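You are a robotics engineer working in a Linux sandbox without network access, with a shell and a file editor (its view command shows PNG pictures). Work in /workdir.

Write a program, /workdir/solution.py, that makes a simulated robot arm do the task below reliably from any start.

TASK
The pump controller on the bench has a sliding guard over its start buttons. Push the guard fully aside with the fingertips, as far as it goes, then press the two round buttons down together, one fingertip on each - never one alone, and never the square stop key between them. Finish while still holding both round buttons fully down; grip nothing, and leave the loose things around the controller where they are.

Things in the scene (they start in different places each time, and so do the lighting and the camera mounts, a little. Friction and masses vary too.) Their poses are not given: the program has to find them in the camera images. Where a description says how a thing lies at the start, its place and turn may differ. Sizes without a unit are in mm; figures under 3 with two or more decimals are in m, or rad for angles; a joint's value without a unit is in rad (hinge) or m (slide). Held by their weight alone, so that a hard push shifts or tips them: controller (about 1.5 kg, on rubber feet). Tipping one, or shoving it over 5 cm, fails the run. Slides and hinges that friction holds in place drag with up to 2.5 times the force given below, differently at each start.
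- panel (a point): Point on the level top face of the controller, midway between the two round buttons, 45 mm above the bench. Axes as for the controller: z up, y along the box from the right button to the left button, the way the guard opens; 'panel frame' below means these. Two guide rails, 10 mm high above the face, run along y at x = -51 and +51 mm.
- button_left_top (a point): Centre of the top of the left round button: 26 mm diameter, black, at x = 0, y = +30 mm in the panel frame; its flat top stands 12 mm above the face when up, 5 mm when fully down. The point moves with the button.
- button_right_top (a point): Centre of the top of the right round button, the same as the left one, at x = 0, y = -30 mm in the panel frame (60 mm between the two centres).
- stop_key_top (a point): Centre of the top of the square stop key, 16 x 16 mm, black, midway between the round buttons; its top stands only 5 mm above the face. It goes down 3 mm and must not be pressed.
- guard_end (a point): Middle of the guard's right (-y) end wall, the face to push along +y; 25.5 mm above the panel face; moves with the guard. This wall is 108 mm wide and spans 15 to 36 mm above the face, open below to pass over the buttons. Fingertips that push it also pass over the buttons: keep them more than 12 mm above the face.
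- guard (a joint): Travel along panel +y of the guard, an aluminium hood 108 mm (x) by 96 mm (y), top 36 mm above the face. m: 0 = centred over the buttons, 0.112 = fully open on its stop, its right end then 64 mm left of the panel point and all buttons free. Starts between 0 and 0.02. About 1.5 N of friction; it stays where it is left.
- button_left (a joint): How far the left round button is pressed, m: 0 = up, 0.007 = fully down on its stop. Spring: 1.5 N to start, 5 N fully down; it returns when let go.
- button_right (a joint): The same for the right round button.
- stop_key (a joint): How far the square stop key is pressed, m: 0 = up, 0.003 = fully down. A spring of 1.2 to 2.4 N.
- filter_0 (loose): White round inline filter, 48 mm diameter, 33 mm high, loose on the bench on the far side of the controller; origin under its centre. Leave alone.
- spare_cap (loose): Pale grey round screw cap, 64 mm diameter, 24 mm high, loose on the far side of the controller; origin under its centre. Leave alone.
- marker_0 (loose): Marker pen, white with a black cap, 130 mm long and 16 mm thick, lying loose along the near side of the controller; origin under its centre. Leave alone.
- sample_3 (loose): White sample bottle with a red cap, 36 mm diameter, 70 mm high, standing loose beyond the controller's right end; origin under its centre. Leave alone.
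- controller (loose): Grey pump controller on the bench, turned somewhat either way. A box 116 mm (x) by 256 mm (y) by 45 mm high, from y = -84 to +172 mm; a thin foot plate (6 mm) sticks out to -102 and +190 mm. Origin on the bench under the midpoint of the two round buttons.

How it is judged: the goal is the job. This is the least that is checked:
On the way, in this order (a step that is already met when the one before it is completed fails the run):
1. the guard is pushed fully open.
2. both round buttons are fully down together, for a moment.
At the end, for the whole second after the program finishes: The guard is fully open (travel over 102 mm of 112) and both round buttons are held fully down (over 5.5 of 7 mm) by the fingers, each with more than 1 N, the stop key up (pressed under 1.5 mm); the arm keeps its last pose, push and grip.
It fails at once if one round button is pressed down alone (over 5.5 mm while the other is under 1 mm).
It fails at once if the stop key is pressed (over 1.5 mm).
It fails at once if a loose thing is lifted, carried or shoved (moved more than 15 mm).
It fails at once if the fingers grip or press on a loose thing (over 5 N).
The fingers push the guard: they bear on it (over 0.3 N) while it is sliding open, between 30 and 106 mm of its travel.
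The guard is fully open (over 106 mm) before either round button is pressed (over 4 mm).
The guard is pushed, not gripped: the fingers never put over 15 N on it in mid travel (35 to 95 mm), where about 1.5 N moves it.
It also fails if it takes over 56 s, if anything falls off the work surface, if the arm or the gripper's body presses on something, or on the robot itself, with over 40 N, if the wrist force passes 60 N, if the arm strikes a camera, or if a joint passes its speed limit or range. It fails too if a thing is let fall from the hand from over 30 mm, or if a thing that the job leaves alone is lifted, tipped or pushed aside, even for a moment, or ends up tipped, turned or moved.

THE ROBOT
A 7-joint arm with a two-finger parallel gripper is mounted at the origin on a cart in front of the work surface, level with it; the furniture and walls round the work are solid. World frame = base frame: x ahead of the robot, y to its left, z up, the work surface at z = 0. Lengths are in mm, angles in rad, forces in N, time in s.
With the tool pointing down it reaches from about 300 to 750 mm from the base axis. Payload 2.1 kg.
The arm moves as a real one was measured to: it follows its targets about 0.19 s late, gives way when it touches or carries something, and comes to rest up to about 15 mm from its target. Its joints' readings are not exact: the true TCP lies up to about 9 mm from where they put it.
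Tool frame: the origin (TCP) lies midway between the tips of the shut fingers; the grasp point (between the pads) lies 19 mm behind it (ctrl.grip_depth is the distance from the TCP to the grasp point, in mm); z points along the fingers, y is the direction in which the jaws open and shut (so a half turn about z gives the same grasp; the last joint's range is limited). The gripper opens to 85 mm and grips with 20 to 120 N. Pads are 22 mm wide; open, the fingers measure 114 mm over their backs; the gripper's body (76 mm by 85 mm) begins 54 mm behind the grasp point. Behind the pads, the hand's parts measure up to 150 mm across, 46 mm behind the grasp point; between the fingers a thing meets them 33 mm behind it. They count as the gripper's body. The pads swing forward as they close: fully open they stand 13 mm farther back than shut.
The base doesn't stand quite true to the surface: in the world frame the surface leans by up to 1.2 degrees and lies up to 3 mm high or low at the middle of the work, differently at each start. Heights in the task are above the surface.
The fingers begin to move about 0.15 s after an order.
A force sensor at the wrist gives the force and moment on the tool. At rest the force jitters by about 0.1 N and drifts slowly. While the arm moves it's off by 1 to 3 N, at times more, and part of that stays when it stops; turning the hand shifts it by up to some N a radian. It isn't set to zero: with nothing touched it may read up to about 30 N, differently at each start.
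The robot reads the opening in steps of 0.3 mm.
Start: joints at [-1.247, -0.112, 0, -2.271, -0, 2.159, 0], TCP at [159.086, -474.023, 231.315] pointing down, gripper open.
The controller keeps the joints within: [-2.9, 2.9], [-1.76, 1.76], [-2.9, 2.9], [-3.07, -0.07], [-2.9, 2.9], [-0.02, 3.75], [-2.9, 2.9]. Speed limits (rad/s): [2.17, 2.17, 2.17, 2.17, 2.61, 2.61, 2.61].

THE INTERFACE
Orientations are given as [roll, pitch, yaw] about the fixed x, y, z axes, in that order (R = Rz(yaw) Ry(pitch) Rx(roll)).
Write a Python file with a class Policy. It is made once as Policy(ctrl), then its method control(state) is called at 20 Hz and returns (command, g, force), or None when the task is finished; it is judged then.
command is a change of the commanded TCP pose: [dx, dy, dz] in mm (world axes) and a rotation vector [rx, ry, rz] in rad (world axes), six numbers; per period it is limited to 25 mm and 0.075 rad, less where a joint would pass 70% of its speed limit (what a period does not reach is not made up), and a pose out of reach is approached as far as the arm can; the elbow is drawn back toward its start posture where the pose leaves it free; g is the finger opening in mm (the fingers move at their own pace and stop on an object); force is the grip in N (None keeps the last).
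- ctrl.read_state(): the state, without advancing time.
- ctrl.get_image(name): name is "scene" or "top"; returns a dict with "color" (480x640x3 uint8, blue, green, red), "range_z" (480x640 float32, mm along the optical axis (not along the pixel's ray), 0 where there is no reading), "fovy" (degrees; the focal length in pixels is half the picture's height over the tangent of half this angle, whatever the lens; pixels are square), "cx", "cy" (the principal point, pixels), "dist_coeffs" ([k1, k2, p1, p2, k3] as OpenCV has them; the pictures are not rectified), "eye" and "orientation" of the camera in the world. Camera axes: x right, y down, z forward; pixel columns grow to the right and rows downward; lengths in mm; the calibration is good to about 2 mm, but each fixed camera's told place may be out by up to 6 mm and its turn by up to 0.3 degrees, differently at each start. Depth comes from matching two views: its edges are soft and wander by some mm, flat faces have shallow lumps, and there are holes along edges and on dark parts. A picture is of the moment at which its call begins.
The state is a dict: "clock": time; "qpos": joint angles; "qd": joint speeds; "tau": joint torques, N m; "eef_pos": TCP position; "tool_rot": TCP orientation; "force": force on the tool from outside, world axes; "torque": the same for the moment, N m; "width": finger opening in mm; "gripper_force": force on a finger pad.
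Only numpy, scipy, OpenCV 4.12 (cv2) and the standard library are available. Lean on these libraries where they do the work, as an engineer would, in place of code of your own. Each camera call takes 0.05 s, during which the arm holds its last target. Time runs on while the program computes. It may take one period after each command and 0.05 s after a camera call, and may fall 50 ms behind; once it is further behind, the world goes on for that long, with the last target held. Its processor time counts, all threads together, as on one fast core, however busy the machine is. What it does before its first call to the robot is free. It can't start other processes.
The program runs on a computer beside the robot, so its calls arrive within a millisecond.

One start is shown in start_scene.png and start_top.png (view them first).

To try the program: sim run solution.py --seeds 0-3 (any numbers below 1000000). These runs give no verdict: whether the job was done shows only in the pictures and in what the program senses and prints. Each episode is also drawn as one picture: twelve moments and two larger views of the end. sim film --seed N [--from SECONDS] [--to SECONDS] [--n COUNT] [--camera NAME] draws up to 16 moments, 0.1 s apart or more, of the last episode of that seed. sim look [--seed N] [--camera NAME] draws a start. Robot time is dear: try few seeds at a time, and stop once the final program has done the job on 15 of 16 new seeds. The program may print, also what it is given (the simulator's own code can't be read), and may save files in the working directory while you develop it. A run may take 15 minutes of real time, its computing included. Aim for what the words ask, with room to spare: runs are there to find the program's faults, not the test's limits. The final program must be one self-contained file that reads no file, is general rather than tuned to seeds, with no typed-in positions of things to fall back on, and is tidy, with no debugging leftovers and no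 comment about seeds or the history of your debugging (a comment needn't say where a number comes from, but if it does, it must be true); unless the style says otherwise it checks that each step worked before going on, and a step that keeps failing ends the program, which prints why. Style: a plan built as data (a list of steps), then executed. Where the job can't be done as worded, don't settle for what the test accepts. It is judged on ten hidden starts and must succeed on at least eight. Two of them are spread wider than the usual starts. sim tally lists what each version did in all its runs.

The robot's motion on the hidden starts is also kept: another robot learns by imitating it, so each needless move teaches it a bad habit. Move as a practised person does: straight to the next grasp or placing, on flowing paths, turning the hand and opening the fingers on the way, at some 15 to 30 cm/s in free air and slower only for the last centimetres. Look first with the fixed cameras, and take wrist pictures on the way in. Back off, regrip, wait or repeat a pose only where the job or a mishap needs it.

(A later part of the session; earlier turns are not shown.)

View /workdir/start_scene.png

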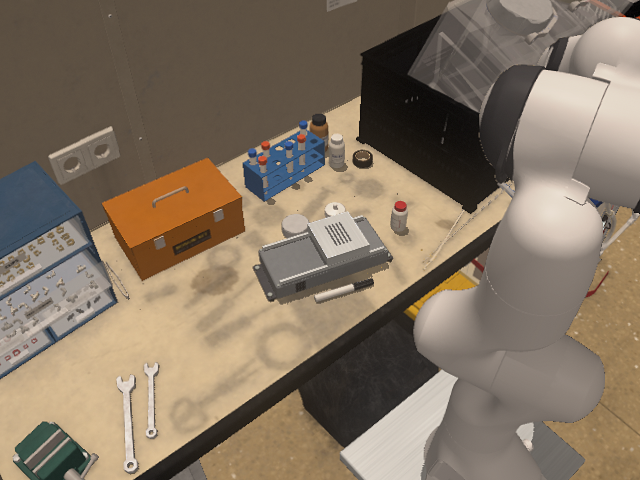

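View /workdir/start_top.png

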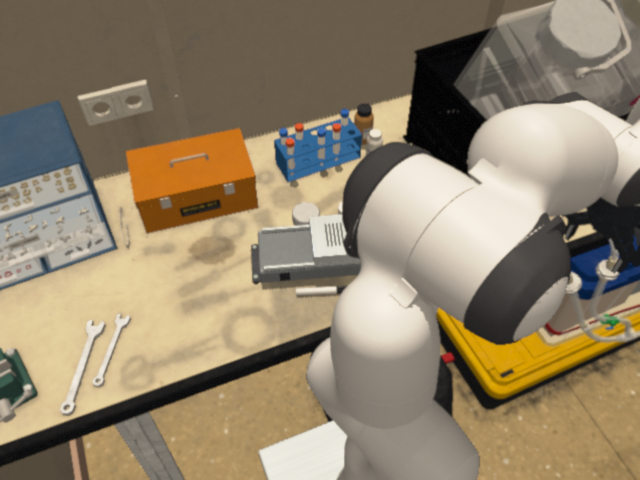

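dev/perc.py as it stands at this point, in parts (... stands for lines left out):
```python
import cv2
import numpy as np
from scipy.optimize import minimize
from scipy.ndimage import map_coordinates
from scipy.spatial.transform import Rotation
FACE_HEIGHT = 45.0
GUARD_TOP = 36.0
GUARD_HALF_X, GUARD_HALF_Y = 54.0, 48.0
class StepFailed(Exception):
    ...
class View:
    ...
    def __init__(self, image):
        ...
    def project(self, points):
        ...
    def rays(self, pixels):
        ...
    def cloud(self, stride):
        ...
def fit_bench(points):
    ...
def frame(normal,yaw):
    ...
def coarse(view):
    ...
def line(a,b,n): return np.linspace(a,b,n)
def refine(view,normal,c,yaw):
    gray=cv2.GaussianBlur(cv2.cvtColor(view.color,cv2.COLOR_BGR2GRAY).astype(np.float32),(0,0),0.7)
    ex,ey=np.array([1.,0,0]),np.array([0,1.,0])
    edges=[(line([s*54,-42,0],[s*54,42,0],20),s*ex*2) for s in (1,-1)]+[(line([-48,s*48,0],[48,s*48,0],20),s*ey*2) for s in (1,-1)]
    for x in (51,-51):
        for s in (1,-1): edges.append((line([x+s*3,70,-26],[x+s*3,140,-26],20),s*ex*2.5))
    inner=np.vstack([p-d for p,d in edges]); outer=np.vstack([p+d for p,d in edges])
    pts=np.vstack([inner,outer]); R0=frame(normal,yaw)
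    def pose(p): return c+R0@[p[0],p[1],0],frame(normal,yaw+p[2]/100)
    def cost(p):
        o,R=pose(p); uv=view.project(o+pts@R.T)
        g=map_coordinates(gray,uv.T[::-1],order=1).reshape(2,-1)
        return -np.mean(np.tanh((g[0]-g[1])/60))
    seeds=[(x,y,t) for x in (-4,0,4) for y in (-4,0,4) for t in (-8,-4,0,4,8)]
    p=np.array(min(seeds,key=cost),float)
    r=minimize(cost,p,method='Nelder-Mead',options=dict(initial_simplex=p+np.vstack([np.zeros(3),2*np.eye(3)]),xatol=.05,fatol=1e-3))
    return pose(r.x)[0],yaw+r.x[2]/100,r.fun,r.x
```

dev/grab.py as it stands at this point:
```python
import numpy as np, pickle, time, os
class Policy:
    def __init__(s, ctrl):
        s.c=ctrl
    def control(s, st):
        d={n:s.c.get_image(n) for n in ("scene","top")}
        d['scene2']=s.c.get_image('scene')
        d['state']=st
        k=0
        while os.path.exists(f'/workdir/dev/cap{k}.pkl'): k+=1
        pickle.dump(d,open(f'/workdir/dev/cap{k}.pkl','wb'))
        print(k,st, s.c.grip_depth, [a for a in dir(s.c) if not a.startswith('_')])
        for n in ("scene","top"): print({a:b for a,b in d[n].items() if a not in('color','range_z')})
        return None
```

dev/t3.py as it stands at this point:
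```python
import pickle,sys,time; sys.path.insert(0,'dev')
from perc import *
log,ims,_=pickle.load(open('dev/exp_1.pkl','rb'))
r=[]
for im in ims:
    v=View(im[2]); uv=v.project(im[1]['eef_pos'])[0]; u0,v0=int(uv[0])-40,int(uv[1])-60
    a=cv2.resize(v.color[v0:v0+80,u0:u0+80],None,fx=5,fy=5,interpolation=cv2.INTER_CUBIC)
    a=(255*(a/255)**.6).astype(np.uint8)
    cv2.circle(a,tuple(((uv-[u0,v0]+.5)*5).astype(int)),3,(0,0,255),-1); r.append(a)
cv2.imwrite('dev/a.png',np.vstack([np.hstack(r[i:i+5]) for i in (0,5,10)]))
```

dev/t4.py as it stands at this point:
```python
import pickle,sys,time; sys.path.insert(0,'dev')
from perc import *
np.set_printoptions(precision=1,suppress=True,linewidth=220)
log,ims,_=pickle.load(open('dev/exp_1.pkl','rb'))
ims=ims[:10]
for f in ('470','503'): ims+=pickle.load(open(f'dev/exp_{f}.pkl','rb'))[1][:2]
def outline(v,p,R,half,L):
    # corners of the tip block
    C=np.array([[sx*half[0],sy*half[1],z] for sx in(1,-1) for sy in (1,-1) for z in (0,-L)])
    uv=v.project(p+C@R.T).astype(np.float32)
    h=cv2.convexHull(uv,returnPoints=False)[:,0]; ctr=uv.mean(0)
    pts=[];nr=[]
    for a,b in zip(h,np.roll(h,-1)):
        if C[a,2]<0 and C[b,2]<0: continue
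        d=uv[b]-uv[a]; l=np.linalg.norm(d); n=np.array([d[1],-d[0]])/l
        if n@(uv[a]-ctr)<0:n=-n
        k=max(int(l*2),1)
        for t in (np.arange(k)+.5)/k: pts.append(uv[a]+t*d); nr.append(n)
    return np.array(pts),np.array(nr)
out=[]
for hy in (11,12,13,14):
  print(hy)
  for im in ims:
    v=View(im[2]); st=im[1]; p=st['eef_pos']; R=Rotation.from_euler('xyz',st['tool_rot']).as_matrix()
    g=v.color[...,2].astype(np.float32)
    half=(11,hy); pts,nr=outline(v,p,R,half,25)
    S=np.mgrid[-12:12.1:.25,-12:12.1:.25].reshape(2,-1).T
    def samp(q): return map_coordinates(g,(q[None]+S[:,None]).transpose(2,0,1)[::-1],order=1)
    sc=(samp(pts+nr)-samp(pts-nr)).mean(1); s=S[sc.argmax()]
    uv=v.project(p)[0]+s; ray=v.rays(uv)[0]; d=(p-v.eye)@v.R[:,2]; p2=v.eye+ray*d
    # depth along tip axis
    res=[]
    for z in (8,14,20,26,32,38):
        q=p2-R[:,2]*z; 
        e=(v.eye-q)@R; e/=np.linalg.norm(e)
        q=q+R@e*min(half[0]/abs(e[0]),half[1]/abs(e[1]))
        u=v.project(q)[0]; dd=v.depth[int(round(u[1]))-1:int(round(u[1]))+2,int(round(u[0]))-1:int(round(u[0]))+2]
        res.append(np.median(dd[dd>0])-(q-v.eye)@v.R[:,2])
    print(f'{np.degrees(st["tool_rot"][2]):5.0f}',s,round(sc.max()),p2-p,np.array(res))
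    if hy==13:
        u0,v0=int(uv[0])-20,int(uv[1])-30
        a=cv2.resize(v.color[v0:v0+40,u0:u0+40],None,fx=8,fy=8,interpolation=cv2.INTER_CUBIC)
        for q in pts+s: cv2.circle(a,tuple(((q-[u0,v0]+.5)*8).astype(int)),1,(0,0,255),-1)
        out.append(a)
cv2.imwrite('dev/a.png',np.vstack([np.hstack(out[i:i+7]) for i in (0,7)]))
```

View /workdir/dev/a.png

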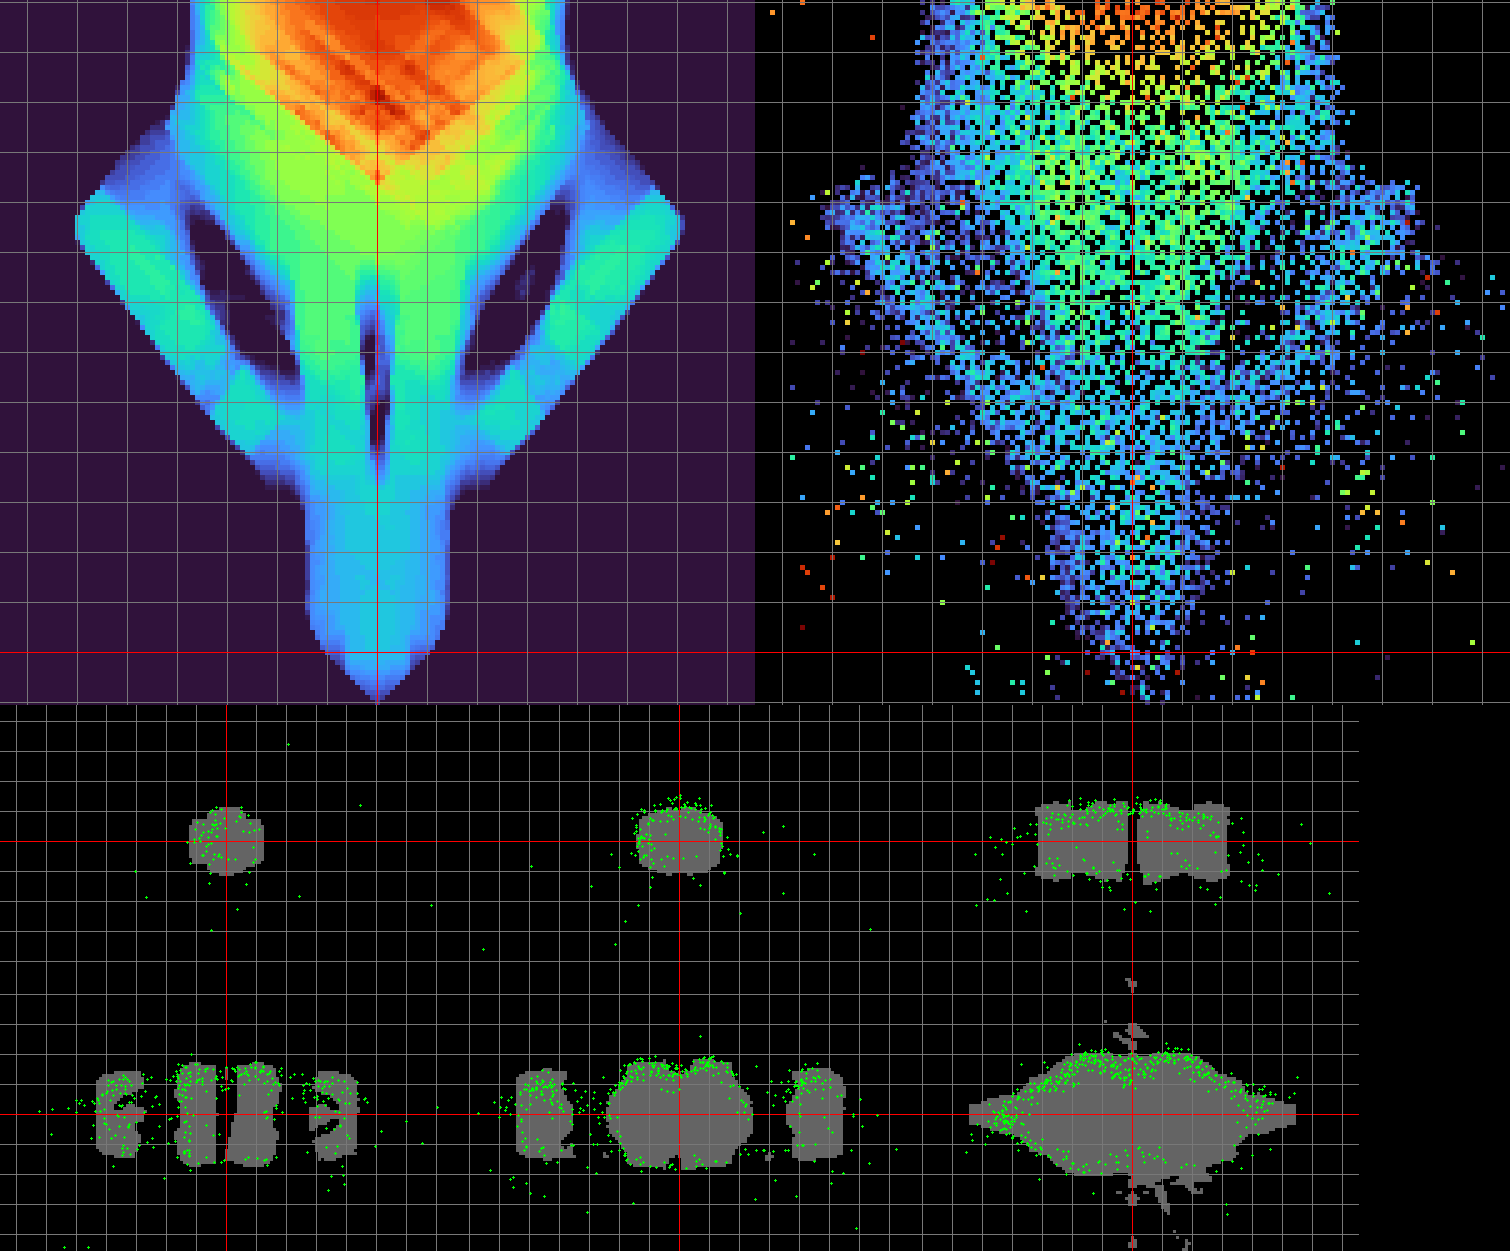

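```bash
cd /workdir; cat > solution.py <<'E'
"""Slide the pump controller's guard open, then hold both round buttons down.

The scene camera finds the controller and, on the way in, the fingertips, so that the errors of
the camera's mount and of the arm's readings cancel. The shut fingers push the guard to its stop,
spread on the way back, and press. The controller slides under little more force than the guard
does, so the stop is approached slowly and recognised by the hand ceasing to advance.

Lengths are in mm, forces in N, times in s. Points are in the panel frame unless said otherwise.
"""
from collections import deque, namedtuple

import cv2
import numpy as np
from scipy.interpolate import BPoly
from scipy.ndimage import map_coordinates
from scipy.optimize import minimize
from scipy.spatial import ConvexHull
from scipy.spatial.transform import Rotation

# The controller.
FACE_HEIGHT = 45.0
BOX_HALF_X, BOX_RIGHT, BOX_LEFT = 58.0, -84.0, 172.0
RAIL_X, RAIL_TOP, RAIL_HALF_WIDTH, RAIL_HALF_LENGTH = 51.0, 10.0, 3.0, 118.0
GUARD_HALF_X, GUARD_HALF_Y, GUARD_TOP, GUARD_TRAVEL = 54.0, 48.0, 36.0, 112.0
BUTTON_Y, BUTTON_UP, BUTTON_DOWN, BUTTON_FORCE = 30.0, 12.0, 5.0, 5.0

# The robot.
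PERIOD = 0.05
ARM_LAG = 0.2
FINGER_THICKNESS = 13.5
GRIP_FORCE = 40.0
SPREAD = 51.0           # opening that puts a fingertip on the middle of each button
SPREAD_RISE = 3.0       # how far the fingertips stand behind the TCP at that opening
HAND_DOWN = Rotation.from_euler("x", np.pi)   # tool in the panel frame: jaws along y

# The motion.
TRAVEL_SPEED, PUSH_SPEED, TOUCH_SPEED, CREEP_SPEED, PRESS_SPEED = 280.0, 100.0, 45.0, 14.0, 30.0
ACCELERATION = 450.0
PUSH_HEIGHT = 23.0
SIGHTING_HEIGHTS = (120.0, 85.0, 60.0)
HOLD_FORCE = 19.0

X, Y, Z = np.eye(3)


class StepFailed(Exception):
    """A step did not work; the message says why."""


def require(condition, reason):
    if not condition:
        raise StepFailed(reason)


# ---------------------------------------------------------------------------------- perception

class Frame(namedtuple("Frame", "origin axes")):
    """A frame in the world; the columns of axes are its x, y and z."""

    @classmethod
    def upright(cls, origin, normal, yaw):
        y = np.cross(normal, [np.cos(yaw), np.sin(yaw), 0.0])
        y /= np.linalg.norm(y)
        return cls(origin, np.column_stack([np.cross(y, normal), y, normal]))

    def to_world(self, points):
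        return self.origin + np.asarray(points) @ self.axes.T

    def to_local(self, points):
        return (points - self.origin) @ self.axes

    def moved(self, shift, turn=0.0):
        return Frame(self.to_world(shift), self.axes @ Rotation.from_rotvec(turn * Z).as_matrix())


class View:
    """A colour and depth picture with its camera model."""

    def __init__(self, image):
        self.gray = cv2.cvtColor(image["color"], cv2.COLOR_BGR2GRAY).astype(np.float32)
        self.depth = np.where(image["range_z"] > 0, image["range_z"], np.nan)
        focal = self.depth.shape[0] / 2 / np.tan(np.radians(image["fovy"]) / 2)
        self.matrix = np.array([[focal, 0, image["cx"]], [0, focal, image["cy"]], [0, 0, 1]])
        self.distortion = np.asarray(image["dist_coeffs"], float)
        self.camera = Frame(np.asarray(image["eye"], float),
                            Rotation.from_euler("xyz", image["orientation"]).as_matrix())

    def project(self, points):
        local = self.camera.to_local(np.reshape(points, (-1, 3)))
        return cv2.projectPoints(local, np.zeros(3), np.zeros(3), self.matrix, self.distortion)[0][:, 0]

    def rays(self, u, v):
        """World directions through pixels, scaled to one unit of depth."""
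        pixels = np.stack([u, v], -1).astype(float)
        xy = cv2.undistortPoints(pixels.reshape(-1, 1, 2), self.matrix, self.distortion)[:, 0]
        rays = np.column_stack([xy, np.ones(len(xy))]) @ self.camera.axes.T
        return rays.reshape(*np.shape(u), 3)

    def cloud(self):
        """World points of every second pixel, NaN where there is no depth."""
        v, u = np.mgrid[0:self.depth.shape[0]:2, 0:self.depth.shape[1]:2]
        return self.camera.origin + self.rays(u, v) * self.depth[v, u, None]

    def contrast(self, inside, outside):
        """How much brighter the world points inside look than their partners outside, -1 to 1."""
        pixels = self.project(np.vstack([inside, outside]))
        bright, dark = map_coordinates(self.gray, pixels.T[::-1], order=1).reshape(2, -1)
        return np.mean(np.tanh((bright - dark) / 60))


def fit_bench(cloud):
    """The bench's plane as (unit normal, distance from the world origin)."""
    x, y, z = np.moveaxis(cloud, -1, 0)
    points = cloud[(np.abs(z) < 30) & (x > 300) & (x < 800) & (np.abs(y) < 400)]
    require(len(points) > 1000, "the bench is not in view")
    design = np.column_stack([points[:, :2], np.ones(len(points))])
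    keep = np.ones(len(points), bool)
    for band in (12, 8, 5, 4, 4):
        plane = np.linalg.lstsq(design[keep], points[keep, 2], rcond=None)[0]
        keep = np.abs(design @ plane - points[:, 2]) < band
    normal = np.array([-plane[0], -plane[1], 1.0])
    return normal / np.linalg.norm(normal), plane[2] / np.linalg.norm(normal)


def find_guard(cloud):
    """Rough frame on the face under the guard: a patch of the guard's size and height, turned so
    that the most of the bare face lies on its +y side."""
    normal, bench = fit_bench(cloud)
    height = cloud @ normal - bench - FACE_HEIGHT
    in_reach = np.hypot(cloud[..., 0], cloud[..., 1]) < 850
    mask = ((np.abs(height - GUARD_TOP) < 9) & in_reach).astype(np.uint8)
    mask = cv2.morphologyEx(mask, cv2.MORPH_CLOSE, np.ones((2, 2)))
    count, labels = cv2.connectedComponents(cv2.morphologyEx(mask, cv2.MORPH_OPEN, np.ones((5, 5))))
    face = cloud[(np.abs(height) < 10) & in_reach][:, :2]
    yaws = np.radians(np.arange(-80, 81, 2))
    best_votes, best = 200, None
    for label in range(1, count):
        top = cloud[(labels == label) & np.isfinite(height)]
        if len(top) < 100:
            continue
        centre, size, _ = cv2.minAreaRect(top[:, :2].astype(np.float32))
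        if min(size) < 70 or max(size) > 135:
            continue
        x = (face - centre) @ [np.cos(yaws), np.sin(yaws)]
        y = (face - centre) @ [-np.sin(yaws), np.cos(yaws)]
        votes = np.sum((np.abs(x) < BOX_HALF_X) & (y > GUARD_HALF_Y) & (y < BOX_LEFT), axis=0)
        if votes.max() > best_votes:
            z = (np.median(top @ normal) - normal[:2] @ centre) / normal[2]
            origin = np.array([*centre, z]) - GUARD_TOP * normal
            best_votes, best = votes.max(), Frame.upright(origin, normal, yaws[votes.argmax()])
    require(best is not None, "nothing on the bench looks like the controller")
    return best


def refine_guard(view, rough):
    """Fit the bright outlines of the guard's top and of the rails to the colour picture."""
    along = np.linspace(-1, 1, 20)[:, None]
    edges = []
    for side in (1, -1):
        edges.append((side * GUARD_HALF_X * X + 42 * along * Y + GUARD_TOP * Z, 2 * side * X))
        edges.append((side * GUARD_HALF_Y * Y + 48 * along * X + GUARD_TOP * Z, 2 * side * Y))
        for rail in (RAIL_X, -RAIL_X):
            edge = (rail + side * RAIL_HALF_WIDTH) * X + (105 + 35 * along) * Y + RAIL_TOP * Z
            edges.append((edge, 2.5 * side * X))
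    inside = np.vstack([edge - out for edge, out in edges])
    outside = np.vstack([edge + out for edge, out in edges])

    def frame(p):
        return rough.moved([p[0], p[1], 0.0], p[2] / 100)

    def cost(p):
        guard = frame(p)
        return -view.contrast(guard.to_world(inside), guard.to_world(outside))

    start = min(np.mgrid[-4:9:4, -4:5:4, -8:9:4].reshape(3, -1).T, key=cost)
    simplex = start + np.vstack([np.zeros(3), 2 * np.eye(3)])
    fit = minimize(cost, start, method="Nelder-Mead",
                   options={"initial_simplex": simplex, "xatol": 0.1, "fatol": 1e-3})
    require(fit.fun < -0.3, "the guard's outline does not match the picture")
    return frame(fit.x)


def find_travel(view, guard):
    """How far the guard is open, from where the ends of the rails lie."""
    ends = [(rail * X + ((BOX_LEFT + BOX_RIGHT) / 2 + side * RAIL_HALF_LENGTH) * Y + RAIL_TOP * Z,
             side * step * Y)
            for rail in (RAIL_X, -RAIL_X) for side in (1, -1) for step in (1, 2, 3, 4)]
    inside = np.array([end - out for end, out in ends])
    outside = np.array([end + out for end, out in ends])
    return max(np.arange(-3, 30, 0.5), key=lambda travel: view.contrast(
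        guard.to_world(inside - travel * Y), guard.to_world(outside - travel * Y)))


def guard_left_wall(cloud, panel):
    """The y of the guard's left end, which faces the camera, as the depth picture has it."""
    x, y, z = panel.to_local(cloud.reshape(-1, 3)).T
    wall = (np.abs(x) < 40) & (y > 0) & (y < BOX_LEFT + 30) & (z > 10) & (z < GUARD_TOP - 8)
    require(wall.sum() > 5, "the guard's left end is not in view")
    return np.median(y[wall & (y > np.percentile(y[wall], 90) - 15)])


def shut_hand():
    """Convex parts of the shut hand in the tool frame: fingertips, knuckles, palm and links."""
    def symmetric(corners):
        return np.array([(sx * x, sy * y, z) for x, y, z in corners for sx in (1, -1) for sy in (1, -1)])

    tips = symmetric([(11, 7, 0), (7, 12, 0), (7, FINGER_THICKNESS, -6),
                      (11, 7, -40), (7, FINGER_THICKNESS, -40)])
    knuckles = symmetric([(12, 14, -38), (17, 15, -62), (18, 17, -76), (19, 30, -95)])
    palm = symmetric([(18, 32, -88), (19, 38, -110)])
    link = np.array([(x, y, z) for x in (13, -13)
                     for y, z in ((22, -34), (60, -83), (55, -92), (13, -45), (13, -35))])
    return [ConvexHull(part) for part in (tips, knuckles, palm, link, link * [1, -1, 1])]


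SHUT_HAND = shut_hand()


def cast_on_hand(view, tool, u, v):
    """The depth at which each pixel's ray meets the shut hand; infinite where it misses."""
    eye, rays = tool.to_local(view.camera.origin), view.rays(u, v) @ tool.axes
    depth = np.full(u.shape, np.inf)
    for part in SHUT_HAND:
        slope = rays @ part.equations[:, :3].T
        crossing = -(part.equations @ [*eye, 1.0]) / slope
        enter = np.where(slope < 0, crossing, -np.inf).max(-1)
        leave = np.where(slope > 0, crossing, np.inf).min(-1)
        depth = np.where(enter < leave, np.minimum(depth, enter), depth)
    return depth


def find_hand(view, tool):
    """World offset from the TCP that the arm reports to the one the camera sees, or None.
    The dark outline gives the two directions across the line of sight, the depth the third."""
    zoom, search, size = 4, 12, np.array([64, 42])
    tcp_pixel = view.project(tool.origin)[0]
    corner = np.round(tcp_pixel).astype(int) - [32, 28]
    if np.any(corner < search) or np.any(corner + size + search > view.gray.shape[::-1]):
        return None

    def gradient(picture):
        return np.dstack(np.gradient(cv2.GaussianBlur(picture, (0, 0), 0.6 * zoom)))

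    background = np.ones(size[::-1] * zoom, np.float32)
    for part in SHUT_HAND:
        pixels = (view.project(tool.to_world(part.points)) - corner + 0.5) * zoom - 0.5
        cv2.fillConvexPoly(background, cv2.convexHull(np.round(pixels).astype(np.int32)), 0.0)
    (left, top), (right, bottom) = corner - search, corner + size + search
    patch = cv2.resize(np.minimum(view.gray[top:bottom, left:right], 170), None, fx=zoom, fy=zoom)
    match = cv2.matchTemplate(gradient(patch), gradient(background), cv2.TM_CCORR_NORMED)
    _, score, _, peak = cv2.minMaxLoc(match)
    if score < 0.4:
        return None
    ray = view.rays(*(tcp_pixel + np.array(peak) / zoom - search))
    seen = Frame(view.camera.origin + ray * view.camera.to_local(tool.origin)[2], tool.axes)

    v, u = np.mgrid[corner[1]:corner[1] + size[1], corner[0]:corner[0] + size[0]]
    expected = cast_on_hand(view, seen, u, v)
    steps = cv2.morphologyEx(np.minimum(expected, 1e4), cv2.MORPH_GRADIENT, np.ones((5, 5)))
    excess = (view.depth[v, u] - expected)[np.isfinite(expected) & (steps < 25)]
    excess = excess[np.abs(excess) < 25]
    if len(excess) < 30:
        return None
    return seen.origin + ray * np.median(excess) - tool.origin


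# -------------------------------------------------------------------------------------- motion

class Arm:
    """Leads the fingertips to goals in the panel frame, trimming out what the arm falls short."""

    def __init__(self, state, panel):
        self.state, self.panel = state, panel
        self.offset = np.zeros(3)           # seen TCP less reported TCP, world axes
        self.blended_offset = np.zeros(3)
        self.trim, self.turn_trim = np.zeros(3), np.zeros(3)
        self.sent_position = np.array(state["eef_pos"], float)
        self.sent_rotation = Rotation.from_euler("xyz", state["tool_rot"])
        self.goal, self.goal_rotation = self.position, self.rotation
        self.opening = state["width"]
        self.history = deque(maxlen=12)

    @property
    def clock(self):
        return self.state["clock"]

    @property
    def position(self):
        return self.panel.to_local(self.state["eef_pos"] + self.blended_offset)

    @property
    def rotation(self):
        return Rotation.from_matrix(self.panel.axes.T) * Rotation.from_euler("xyz", self.state["tool_rot"])

    @property
    def wrench(self):
        return np.concatenate([self.state[key] @ self.panel.axes for key in ("force", "torque")])

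    def due(self):
        """Position and rotation the hand should have by now, given the arm's lag."""
        _, position, rotation = min(self.history, key=lambda past: abs(past[0] + ARM_LAG - self.clock))
        return position, rotation

    def restart(self, axis):
        """Drop the lead that the goal and the trim have along an axis: let go of a push."""
        self.goal = self.goal + axis * (axis @ (self.position - self.goal))
        self.trim *= 1 - axis
        self.history.clear()

    def go(self, goal, rotation=HAND_DOWN, trimmed=X + Y + Z):
        """The command for this period. The trim acts only on the axes marked in trimmed."""
        self.goal, self.goal_rotation = np.array(goal, float), rotation
        self.history.append((self.clock, self.goal, rotation))
        position, due_rotation = self.due()
        speed = np.linalg.norm(self.goal - position) / ARM_LAG
        gain = 3.0 * PERIOD / (1 + (speed / 150) ** 2)
        self.trim = np.clip(self.trim + gain * trimmed * (position - self.position), -20, 20)
        self.turn_trim = np.clip(
            self.turn_trim + gain * (due_rotation * self.rotation.inv()).as_rotvec(), -0.05, 0.05)
        self.blended_offset += 0.3 * (self.offset - self.blended_offset)

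        target = self.panel.to_world(self.goal + self.trim) - self.blended_offset
        target_rotation = (Rotation.from_matrix(self.panel.axes)
                           * Rotation.from_rotvec(self.turn_trim) * rotation)
        shift = limited(target - self.sent_position, 24.0)
        turn = limited((target_rotation * self.sent_rotation.inv()).as_rotvec(), 0.07)
        self.sent_position += shift
        self.sent_rotation = Rotation.from_rotvec(turn) * self.sent_rotation
        return np.concatenate([shift, turn]), self.opening, GRIP_FORCE

    def sweep(self, controls, speed, end_speed):
        """Follow a Bezier curve from the present goal, turning the hand down on the way."""
        points = BPoly(np.array([self.goal, *controls])[:, None], [0, 1])(np.linspace(0, 1, 300))
        steps = np.linalg.norm(np.diff(points, axis=0), axis=1)
        distance = np.concatenate([[0], np.cumsum(steps)])
        rising = np.sqrt(2 * ACCELERATION * distance)
        falling = end_speed + 2.2 * (distance[-1] - distance)
        speeds = np.minimum(np.minimum(rising, falling), speed)
        times = np.concatenate([[0], np.cumsum(2 * steps / (speeds[1:] + speeds[:-1]))])
        turn = (self.goal_rotation * HAND_DOWN.inv()).as_rotvec()
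        start, elapsed = self.clock - PERIOD, 0.0
        while elapsed < times[-1]:
            elapsed = self.clock - start
            turn_left = (1 + np.cos(np.pi * min(elapsed / (0.75 * times[-1]), 1))) / 2
            yield self.go([np.interp(elapsed, times, axis) for axis in points.T],
                          Rotation.from_rotvec(turn_left * turn) * HAND_DOWN)


def limited(vector, length):
    return vector * length / max(np.linalg.norm(vector), length)


# ------------------------------------------------------------------------------------- the job

Step = namedtuple("Step", "name action tries")


class Policy:
    def __init__(self, ctrl):
        self.ctrl = ctrl
        self.state = self.arm = None
        self.start_travel = self.start_wall = None
        self.sightings = []
        self.plan = [
            Step("find the controller", self.find_controller, 3),
            Step("reach the guard", self.reach_guard, 2),
            Step("push the guard open", self.push_guard, 2),
            Step("spread the fingers over the buttons", self.spread_fingers, 2),
            Step("press both buttons", self.press_buttons, 2),
        ]
        self.commands = self.execute()

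    def control(self, state):
        self.state = state
        if self.arm:
            self.arm.state = state
        return next(self.commands, None)

    def execute(self):
        for step in self.plan:
            for attempt in range(step.tries):
                try:
                    yield from step.action(retry=attempt > 0)
                    break
                except StepFailed as reason:
                    print(f"Could not {step.name} (try {attempt + 1} of {step.tries}): {reason}")
            else:
                print("Giving up.")
                return
        print("The guard is open and both buttons are held down.")

    def look(self):
        view = View(self.ctrl.get_image("scene"))
        return view

    def sight_hand(self):
        state = self.ctrl.read_state()
        tool = Frame(state["eef_pos"], Rotation.from_euler("xyz", state["tool_rot"]).as_matrix())
        offset = find_hand(self.look(), tool)
        if offset is not None:
            self.sightings.append(offset)
            self.arm.offset = np.median(self.sightings, axis=0)

    def find_controller(self, retry):
        view = self.look()
        cloud = view.cloud()
        guard = refine_guard(view, find_guard(cloud))
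        self.start_travel = find_travel(view, guard)
        panel = guard.moved(-self.start_travel * Y)
        self.start_wall = guard_left_wall(cloud, panel)
        self.arm = Arm(self.state, panel)
        yield self.arm.go(self.arm.goal, self.arm.goal_rotation)

    def reach_guard(self, retry):
        """Swoop in over the loose things to just short of the guard's end, shutting the fingers."""
        arm = self.arm
        arm.opening = 0.0
        touch = (self.start_travel - GUARD_HALF_Y - FINGER_THICKNESS) * Y + PUSH_HEIGHT * Z
        if retry:
            yield from arm.sweep([touch - 15 * Y + 130 * Z], PUSH_SPEED, CREEP_SPEED)
        controls = [touch + [0, -30, 150], touch + [0, -20, 40], touch + [0, -20, 0], touch - 6 * Y]
        heights = list(SIGHTING_HEIGHTS)
        for command in arm.sweep(controls, TRAVEL_SPEED, TOUCH_SPEED):
            yield command
            if heights and arm.position[2] < heights[0]:
                heights.pop(0)
                self.sight_hand()
                require(heights or self.sightings, "the camera does not see the fingertips")
        deadline = arm.clock + 2.0
        while abs(arm.position[2] - PUSH_HEIGHT) > 7 or abs(arm.position[0]) > 15:
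            require(arm.clock < deadline, "the fingertips do not get down behind the guard")
            yield arm.go(arm.goal)

    def push_guard(self, retry):
        """Push briskly, creep over the last millimetres, and let go when the hand stalls."""
        arm = self.arm
        stop = GUARD_TRAVEL - GUARD_HALF_Y - FINGER_THICKNESS
        touch = stop - GUARD_TRAVEL + self.start_travel
        free_force = arm.wrench[1]
        track = deque(maxlen=4)
        speed = CREEP_SPEED if retry else TOUCH_SPEED
        deadline = arm.clock + 8.0
        while True:
            yield arm.go([0, arm.goal[1] + speed * PERIOD, PUSH_HEIGHT], trimmed=X + Z)
            y = arm.position[1]
            track.append(y)
            resistance = free_force - arm.wrench[1]
            stalled = len(track) == track.maxlen and y - track[0] < 0.6 and resistance > 1.0
            if (stalled and y > stop - 5) or y > stop + 6 or resistance > 12 or arm.clock > deadline:
                break
            ahead = stop - y - (arm.goal[1] - arm.due()[0][1])
            wanted = np.clip(4.0 * (ahead - 3), CREEP_SPEED, PUSH_SPEED if y > touch else TOUCH_SPEED)
            speed = min(wanted, speed + ACCELERATION * PERIOD)
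        arm.restart(Y)
        yield arm.go(arm.goal - Y)
        require(y > stop - 5, f"the guard jams {stop - y:.0f} mm short of its stop")
        travel = self.start_travel + guard_left_wall(self.look().cloud(), arm.panel) - self.start_wall
        require(travel > GUARD_TRAVEL - 7, f"the camera sees the guard only {travel:.0f} mm open")
        self.centre = (y - stop) * Y    # the guard's stop tells where the buttons are

    def spread_fingers(self, retry):
        """Draw back over the buttons, the fingers opening as they get clear of the guard."""
        arm = self.arm
        guard_end = self.centre[1] + GUARD_TRAVEL - GUARD_HALF_Y
        above = self.centre + (BUTTON_UP + 7 - SPREAD_RISE) * Z
        for command in arm.sweep([self.centre + PUSH_HEIGHT * Z, above], 2 * PUSH_SPEED, PRESS_SPEED):
            yield command
            room = guard_end - FINGER_THICKNESS - arm.position[1]
            arm.opening = float(np.clip(1.6 * room, arm.opening, SPREAD))
        arm.opening = SPREAD
        deadline = arm.clock + 2.0
        while True:
            miss = np.linalg.norm((arm.position - above)[:2])
            if miss < 3.5 and abs(self.state["width"] - SPREAD) < 2:
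                return
            require(arm.clock < deadline,
                    f"the hand is {miss:.0f} mm off and {self.state['width']:.0f} mm open")
            yield arm.go(above)

    def press_buttons(self, retry):
        """Go straight down until the hand bears well over what the two springs can give."""
        arm = self.arm
        if retry:
            arm.restart(Z)
            yield from arm.sweep([self.centre + PUSH_HEIGHT * Z], PUSH_SPEED, CREEP_SPEED)
        free = arm.wrench
        deadline = arm.clock + 5.0
        loads = deque(maxlen=5)
        while len(loads) < loads.maxlen or abs(np.mean(loads, axis=0)[2] - HOLD_FORCE) > 2.0:
            require(arm.clock < deadline, "the pressing force does not settle")
            load = arm.wrench - free
            loads.append(load)
            height = arm.position[2] + SPREAD_RISE
            require(height > BUTTON_DOWN - 6, "the fingertips went past the buttons")
            speed = np.clip(3.0 * (HOLD_FORCE - load[2]), -PRESS_SPEED, PRESS_SPEED)
            yield arm.go(self.centre + (arm.goal[2] - speed * PERIOD) * Z,
                         trimmed=(X + Y) * (load[2] < BUTTON_FORCE))
        require(height < BUTTON_DOWN + 5, f"the fingertips stop {height:.0f} mm above the face")
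E
cat > dev/t6.py <<'E'
import pickle,sys,time,glob; sys.path.insert(0,'.')
from solution import *
np.set_printoptions(precision=1,suppress=True,linewidth=220)
for k in range(6):
    d=pickle.load(open(f'dev/cap{k}.pkl','rb'))
    for n in ('scene','scene2'):
        t=time.time(); v=View(d[n]); c=v.cloud(); g=refine_guard(v,find_guard(c)); tr=find_travel(v,g); p=g.moved(-tr*Y)
        print(k,p.origin,round(np.degrees(np.arctan2(p.axes[1,0],p.axes[0,0])),1),tr,round(guard_left_wall(c,p)-tr,1),round(time.time()-t,3))
    if 1:
      for x in (51,-51):
        for yy in (np.arange(-84,-63,2.),np.arange(152,173,2.)):
            print('   ',map_coordinates(v.gray,v.project(p.to_world(np.c_[yy*0+x,yy,yy*0+10])).T[::-1],order=1).astype(int),end='')
        print()
ims=pickle.load(open('dev/exp_1.pkl','rb'))[1][:10]
for f in ('470','503'): ims+=pickle.load(open(f'dev/exp_{f}.pkl','rb'))[1][:3]
for im in ims:
    st=im[1]; t=time.time()
    print(round(np.degrees(st['tool_rot'][2])),find_hand(View(im[2]),Frame(st['eef_pos'],Rotation.from_euler('xyz',st['tool_rot']).as_matrix())),round(time.time()-t,3))
log,_,(c,yaw,n)=pickle.load(open('dev/exp_470.pkl','rb'))
F=Frame.upright(c,n,yaw).axes
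for st,_,_ in log[120::12]: print(round(st['clock'],2),(st['force']-log[125][0]['force'])@F,1000*(st['torque']-log[125][0]['torque'])@F)
E
python3 dev/t6.py
```

```text
0 [491.    5.8  40.4] -36.4 7.0 47.1 0.069
0 [491.5   6.   39.9] -36.5 6.5 143.2 0.062
    [167 167 170 173 172 197 223 216 215 211 207]    [196 197 198 199 204 182 163 160 164 169 175]
    [ 49 105 133 142 143 170 207 203 205 202 204]    [201 208 208 208 192 156 140 142  97  73  77]
1 [485.    2.6  42.3] -9.5 0.0 49.0 0.065
1 [484.7   2.8  42.5] -9.6 0.0 48.3 0.058
    [176 182 185 184 182 189 210 212 221 208 217]    [212 203 212 218 208 169 129 130 131 127 125]
    [160 162 128 102 129 174 224 226 223 217 219]    [217 212 222 212 203 160 133 135 136 132 112]
2 [508.3 -41.8  40. ] 20.9 15.5 46.8 0.058
2 [508.1 -41.7  40.3] 20.9 15.5 48.7 0.058
    [179 180 180 181 182 191 210 214 213 213 215]    [214 214 212 215 206 163 144 153 157 170 166]
    [201 204 206 207 210 213 222 216 213 212 214]    [221 216 219 217 214 179 119 114 130 149 143]
3 [470.7 -76.8  44.9] -11.0 0.5 47.7 0.063
3 [471.1 -77.2  44.1] -11.0 0.5 49.5 0.06
    [204 205 205 206 205 219 238 231 231 228 225]    [227 229 226 230 222 200 187 190 186 174 164]
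    [205 205 205 192 158 198 225 230 229 230 229]    [226 225 228 226 228 184 152 151 152 150 146]
4 [447.7  79.7  48.4] -8.4 12.5 48.1 0.043
4 [447.4  79.8  48.8] -8.4 12.5 48.3 0.041
    [220 220 220 221 222 223 232 233 234 244 230]    [246 243 247 244 247 239 195 225 231 231 229]
    [203 199 166 107 123 164 217 230 238 228 238]    [243 241 244 241 245 209 149 164 163 156 134]
5 [464.8  44.8  45.7] -14.3 9.0 50.3 0.057
5 [464.5  45.1  46.2] -14.3 9.0 49.2 0.059
    [220 221 220 218 211 208 232 232 234 232 226]    [229 230 229 234 231 181 167 188 187 190 192]
    [145  97 108 147 166 198 236 234 232 234 231]    [236 234 236 236 239 180 160 177 175 164 134]
-100 [-3.8 -2.3 -9.5] 0.033
-81 [-4.5 -1.6 -9.3] 0.021
-61 [-5.3 -1.5 -8.7] 0.021
-41 [-4.7 -1.4 -9. ] 0.021
-21 [-4.8 -1.3 -8.9] 0.021
-1 [-3.6 -1.8 -9.3] 0.021
19 [-4.5 -0.8 -7.4] 0.021
39 [-7.8  2.1 -2.5] 0.021
59 [-7.3  2.3 -3.4] 0.021
79 [-4.6 -2.2 -8.9] 0.021
-12 [-5.2 -2.  -8.4] 0.021
-12 [ -4.   -3.3 -10.6] 0.021
-12 [ -4.8  -2.7 -10.7] 0.021
20 [ 4.3  2.1 -9.2] 0.021
20 [ 3.6  2.9 -7.8] 0.021
20 [ 3.4  3.2 -7.6] 0.021
6.25 [-0.2 -0.4 -0.4] [-4.2 -0.5 -1.3]
6.85 [ 0.  0. -0.] [14.4  6.8  9.8]
7.55 [ 0.3  0.2 -0.2] [ 5.1 -2.   2.7]
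8.15 [-1.3 -2.6  1.5] [-509.9  237.1   42.7]
8.75 [-0.5 -2.   1.4] [-514.1  228.4   34.4]
9.35 [-0.1 -2.1  1.4] [-501.5  139.1   28. ]
9.95 [ 0.3 -2.4  0.5] [-516.  -117.8    9.3]
10.55 [ 1.4 -2.2 -1.2] [-524.6 -393.2    4.4]
11.15 [ 1.4 -2.4 -1.2] [-529.5 -466.8   -1.3]
11.75 [ 0.9 -6.4  1.2] [-1545.9  -192.6    53.1]
12.35 [ 0.8 -5.6  0.3] [-1528.2  -219.     44.3]
12.95 [ 1.1 -6.2 -0.9] [-1445.7  -263.8    20.8]
13.55 [-0.1 -5.5 -1. ] [-1456.6   -75.8    25.3]
14.15 [-0.3 -5.5 -0.8] [-1490.9    10.     26. ]
14.75 [-0.2 -6.2 -0.7] [-1526.6    47.5    10.8]
15.35 [-0.1 -6.5 -0.6] [-1546.7    73.4     2.2]
15.95 [-0.4 -5.8 -0.2] [-1550.8    97.5     4.1]
16.55 [-0.2 -6.  -0.1] [-1567.     80.5    -0.8]
17.15 [-0.4 -5.9  0.4] [-1522.9    69.2    -4.5]
17.85 [-1.2 -2.9 -0.4] [-672.   290.9    6. ]
18.45 [-0.2 -0.3  0. ] [24.2 19.6  8.5]
19.05 [ 0.2 -0.4 -0.3] [18.8 33.5 -5.6]
```

```bash
cd /workdir; cat > dev/t7.py <<'E'
import pickle,sys,time,glob; sys.path.insert(0,'.')
from solution import *
ims=pickle.load(open('dev/exp_1.pkl','rb'))[1][:10]
A=[];B=[]
for im in ims:
    st=im[1]; v=View(im[2]); tool=Frame(st['eef_pos']+[-5.8,0,-7],Rotation.from_euler('xyz',st['tool_rot']).as_matrix())
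    c=np.round(v.project(tool.origin)[0]).astype(int)-[32,50]
    vv,uu=np.mgrid[c[1]:c[1]+64,c[0]:c[0]+64]
    e=cast_on_hand(v,tool,uu,vv); r=v.depth[vv,uu]-e
    a=cv2.applyColorMap(np.clip(np.nan_to_num(r,posinf=0,neginf=0)*8+128,0,255).astype(np.uint8),cv2.COLORMAP_TURBO); a[~np.isfinite(r)]=0
    b=im[2]['color'][vv,uu].copy(); b[np.isfinite(e),1]+=40
    A.append(cv2.resize(np.vstack([a,b]),None,fx=6,fy=6,interpolation=cv2.INTER_NEAREST))
cv2.imwrite('dev/a.png',np.vstack([np.hstack(A[:5]),np.hstack(A[5:])]))
E
python3 dev/t7.py
```

View /workdir/dev/a.png

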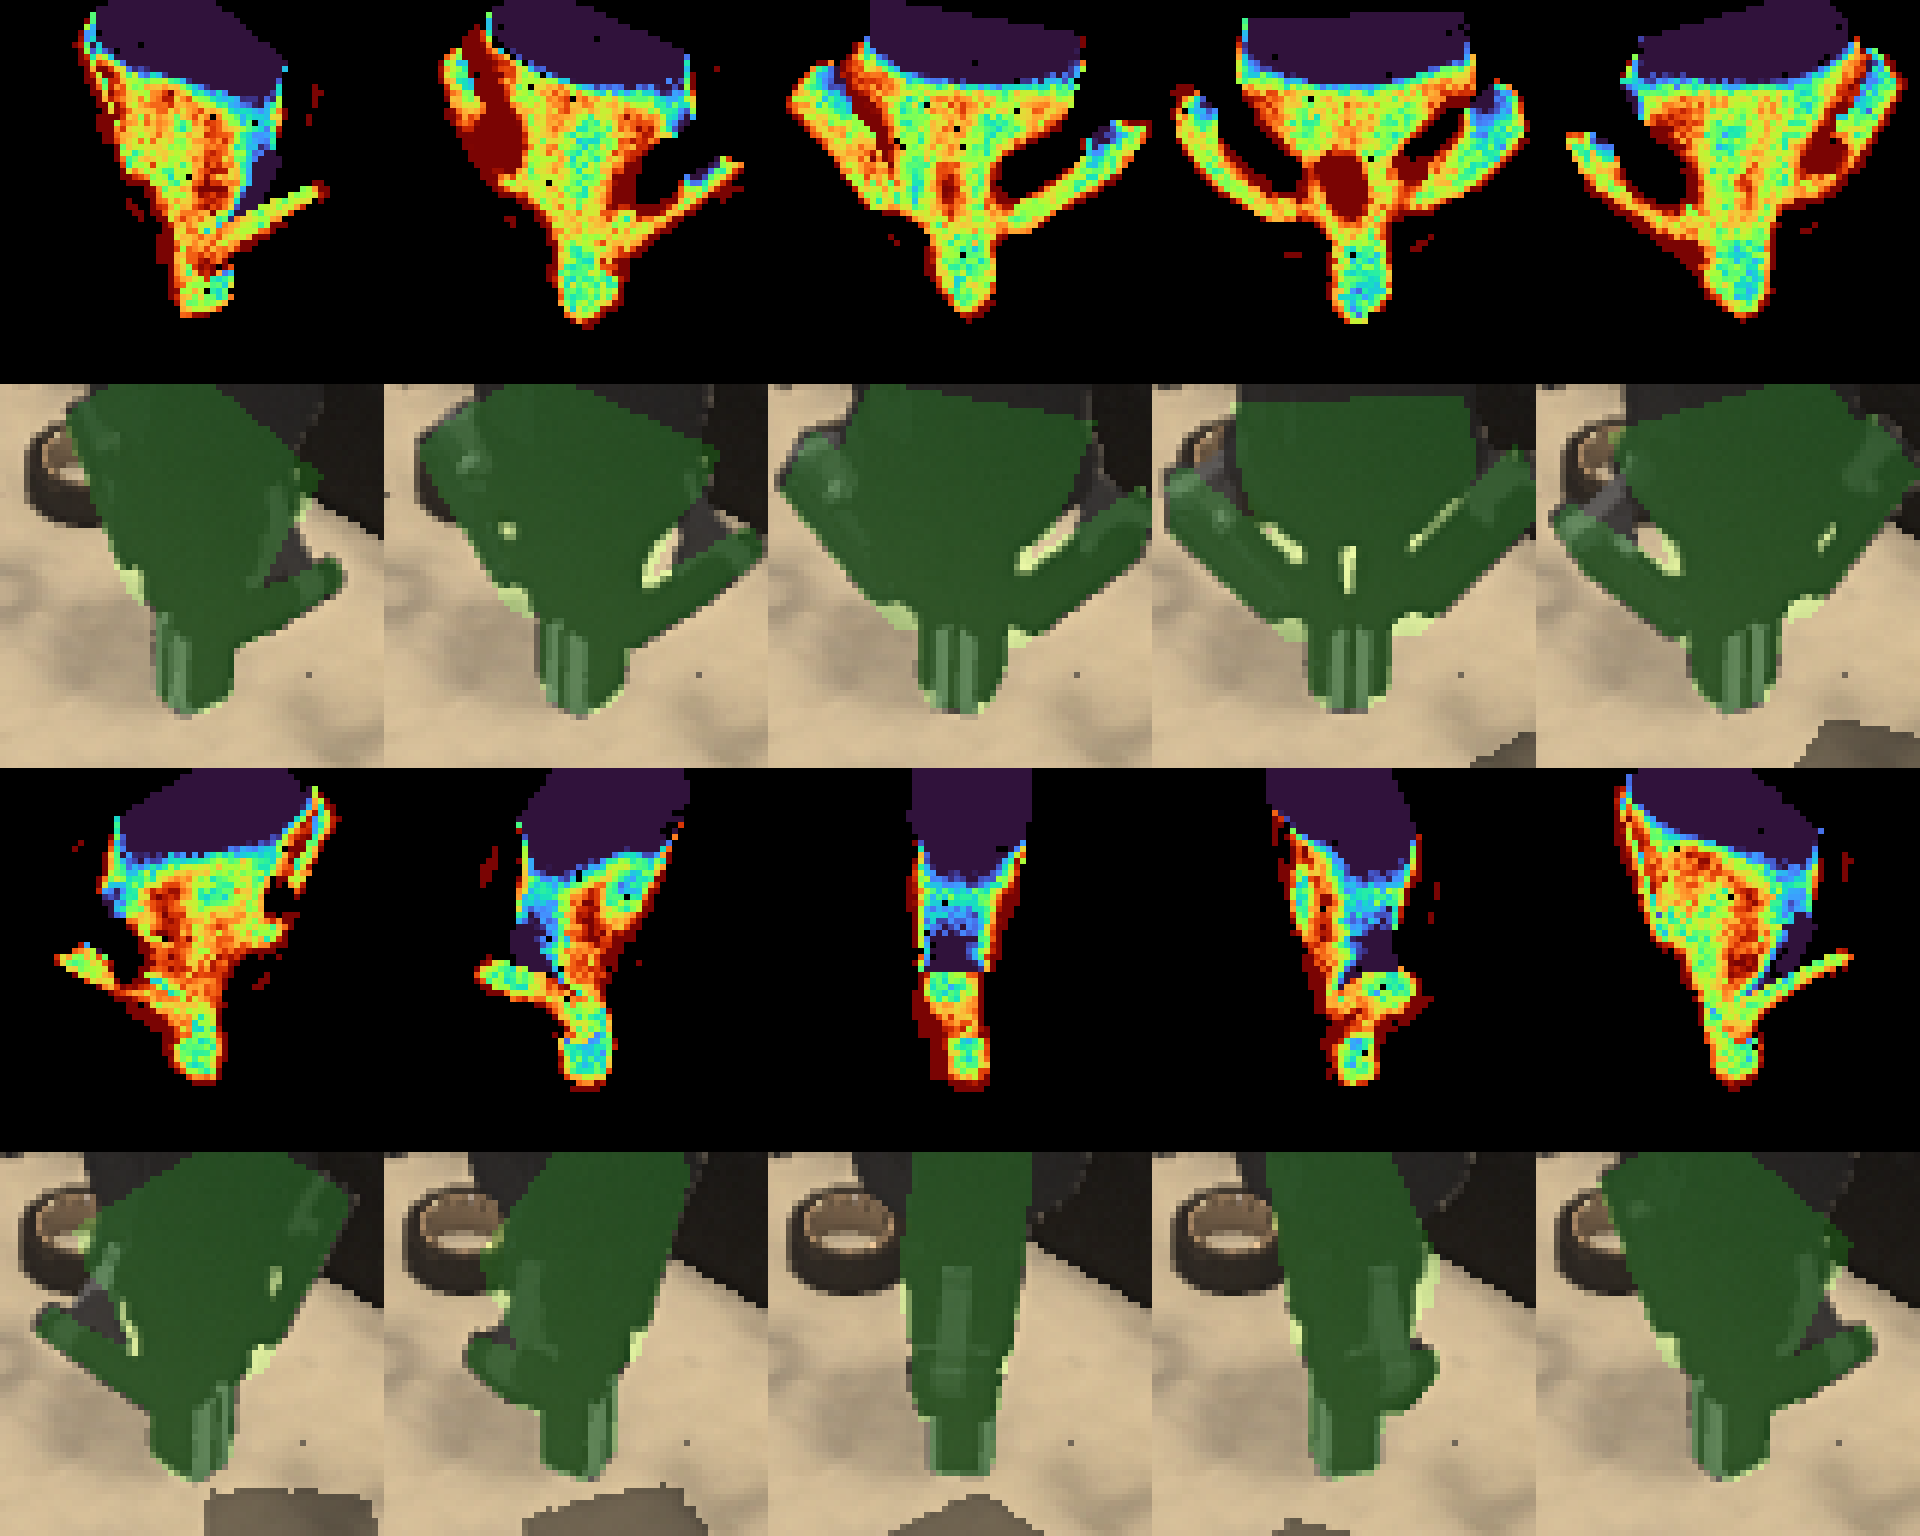

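```bash
cd /workdir; python3 - <<'E'
s=open('solution.py').read()
def rep(a,b):
    global s
    assert s.count(a)==1,a
    s=s.replace(a,b)
rep("((22, -34), (60, -83), (55, -92), (13, -45), (13, -35))","((28, -41), (60, -83), (55, -92), (13, -48), (13, -42))")
i=s.index("def cast_on_hand"); j=s.index("def find_hand")
s=s[:i]+'''def cast_on_fingertips(view, tool, u, v):
    """The depth at which each pixel's ray meets the fingertips; infinite where it misses them or
    meets another part of the hand first."""
    eye, rays = tool.to_local(view.camera.origin), view.rays(u, v) @ tool.axes
    depths = []
    for part in SHUT_HAND:
        slope = rays @ part.equations[:, :3].T
        crossing = -(part.equations @ [*eye, 1.0]) / slope
        enter = np.where(slope < 0, crossing, -np.inf).max(-1)
        leave = np.where(slope > 0, crossing, np.inf).min(-1)
        depths.append(np.where(enter < leave, enter, np.inf))
    return np.where(np.argmin(depths, axis=0) == 0, depths[0], np.inf)


'''+s[j:]
rep('''    expected = cast_on_hand(view, seen, u, v)
    steps = cv2.morphologyEx(np.minimum(expected, 1e4), cv2.MORPH_GRADIENT, np.ones((5, 5)))
    excess = (view.depth[v, u] - expected)[np.isfinite(expected) & (steps < 25)]
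    excess = excess[np.abs(excess) < 25]
    if len(excess) < 30:
''','''    expected = cast_on_fingertips(view, seen, u, v)
    excess = (view.depth[v, u] - expected)[binary_erosion(np.isfinite(expected), iterations=2)]
    excess = excess[np.abs(excess) < 25]
    if len(excess) < 10:
''')
rep("import map_coordinates","import binary_erosion, map_coordinates")
i=s.index("def guard_left_wall"); j=s.index("def shut_hand")
s=s[:i]+'''def guard_left_end(cloud, panel):
    """The y at which the guard's top ends on the left, away from the hand, in the depth picture."""
    x, y, z = panel.to_local(cloud.reshape(-1, 3)).T
    top = y[(np.abs(x) < 35) & (y > 0) & (y < BOX_LEFT + 30) & (np.abs(z - GUARD_TOP) < 8)]
    require(len(top) > 30, "the guard's top is not in view")
    return np.median(np.sort(top)[-20:])


'''+s[j:]
s=s.replace("guard_left_wall","guard_left_end").replace("start_wall","start_end")
rep("FINGER_THICKNESS = 13.5\n","FINGER_THICKNESS = 13.5\nSENSOR_LEVER = 0.25     # m from the fingertips to the wrist sensor\n")
rep("free_force = arm.wrench[1]","free = arm.wrench")
rep("resistance = free_force - arm.wrench[1]","resistance = (free - arm.wrench)[3] / SENSOR_LEVER    # steadier than the force reading")
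rep('''        view = View(self.ctrl.get_image("scene"))
        return view
''','''        return View(self.ctrl.get_image("scene"))
''')
open('solution.py','w').write(s)
E
sed -i 's/    if 1:/    if 0:/; /^log,_/,$d' dev/t6.py; python3 dev/t6.py
cat > dev/wrap.py <<'E'

import pickle
np.set_printoptions(precision=1,suppress=True,linewidth=220)
_P=Policy
class Policy(_P):
    def __init__(s,c):
        super().__init__(c); s.log=[]; s.tag=''; s.ims=[]
        def w(st):
            def f(retry):
                s.tag=st.name.split()[0]; yield from st.action(retry=retry)
            return st._replace(action=f)
        s.plan[:]=[w(x) for x in s.plan]
    def look(s):
        st=s.ctrl.read_state(); im=s.ctrl.get_image('scene'); s.ims.append((s.tag,st,im)); return View(im)
    def control(s,st):
        r=super().control(st); a=s.arm
        if a: s.log.append(dict(tag=s.tag,t=st['clock'],p=a.position,g=a.goal.copy(),trim=a.trim.copy(),rot=np.degrees((a.rotation*HAND_DOWN.inv()).as_rotvec()),w=a.wrench,width=st['width'],gf=st['gripper_force']))
        if r is None:
            s.tag='end'; s.look(); top=s.ctrl.get_image('top')
            name='%d_%d'%tuple(a.panel.origin[:2]) if a else 'none'
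            pickle.dump(dict(log=s.log,ims=s.ims,top=top,panel=tuple(a.panel),centre=getattr(s,'centre',None),travel=s.start_travel,off=a.offset,sight=s.sightings,end0=s.start_end),open(f'/workdir/dev/run_{name}.pkl','wb'))
            print(name,'yaw',round(np.degrees(np.arctan2(a.panel.axes[1,0],a.panel.axes[0,0]))),'t0',s.start_travel,'sight',*s.sightings,'centre',getattr(s,'centre',None),'end',a.position)
        return r
E
cat > dev/show.py <<'E'
import pickle,sys,numpy as np
np.set_printoptions(precision=1,suppress=True,linewidth=220,formatter={'float':'{:6.1f}'.format})
d=pickle.load(open(sys.argv[1],'rb')); L=d['log']; w0=[l for l in L if l['tag']=='push'][0]['w']
for i,l in enumerate(L):
    if l['tag']=='reach' and i%3: continue
    w=l['w']-w0
    print(f"{l['tag'][:5]:5} {l['t']:5.2f}",l['p'],l['g'],l['trim'],l['rot'],w[:3],w[3:5]*4,round(l['width']),round(l['gf'],1))
E
cat solution.py dev/wrap.py > dev/logged.py; sim run dev/logged.py --seeds 0-1
```

```text
seed 0: ran (8.4 s)
  peaks (forces smoothed over 0.04 s; joint_speed as a share of its limit): {'wrist_N': 21.31, 'joint_speed': 0.22}
  printed:
    The guard is open and both buttons are held down.
    470_-76 yaw -11 t0 0.5 sight [-7.4  1.1 -4.4] [-7.9  0.8 -3.7] [-6.4 -0.2 -5.6] centre [-0.  -4.9 -0. ] end [-3.1 -7.   4.7]
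seed 1: ran (8.85 s)
  peaks (forces smoothed over 0.04 s; joint_speed as a share of its limit): {'wrist_N': 21.0, 'joint_speed': 0.27}
  printed:
    The guard is open and both buttons are held down.
    508_-41 yaw 21 t0 15.5 sight [ 3.3  3.1 -6.9] [ 0.3  6.4 -2.5] [ 2.7  3.6 -6.5] centre [-0.  -1.6 -0. ] end [ 1.4 -4.1  4.6]
seed 0 drawn, picture: /workdir/pics/film_11_0.png
seed 1 drawn, picture: /workdir/pics/film_11_1.png
2 run
Traceback (most recent call last):
  File "/workdir/dev/t6.py", line 8, in <module>
    print(k,p.origin,round(np.degrees(np.arctan2(p.axes[1,0],p.axes[0,0])),1),tr,round(guard_left_wall(c,p)-tr,1),round(time.time()-t,3))
                                                                                       ^^^^^^^^^^^^^^^
NameError: name 'guard_left_wall' is not defined. Did you mean: 'guard_left_end'?
```

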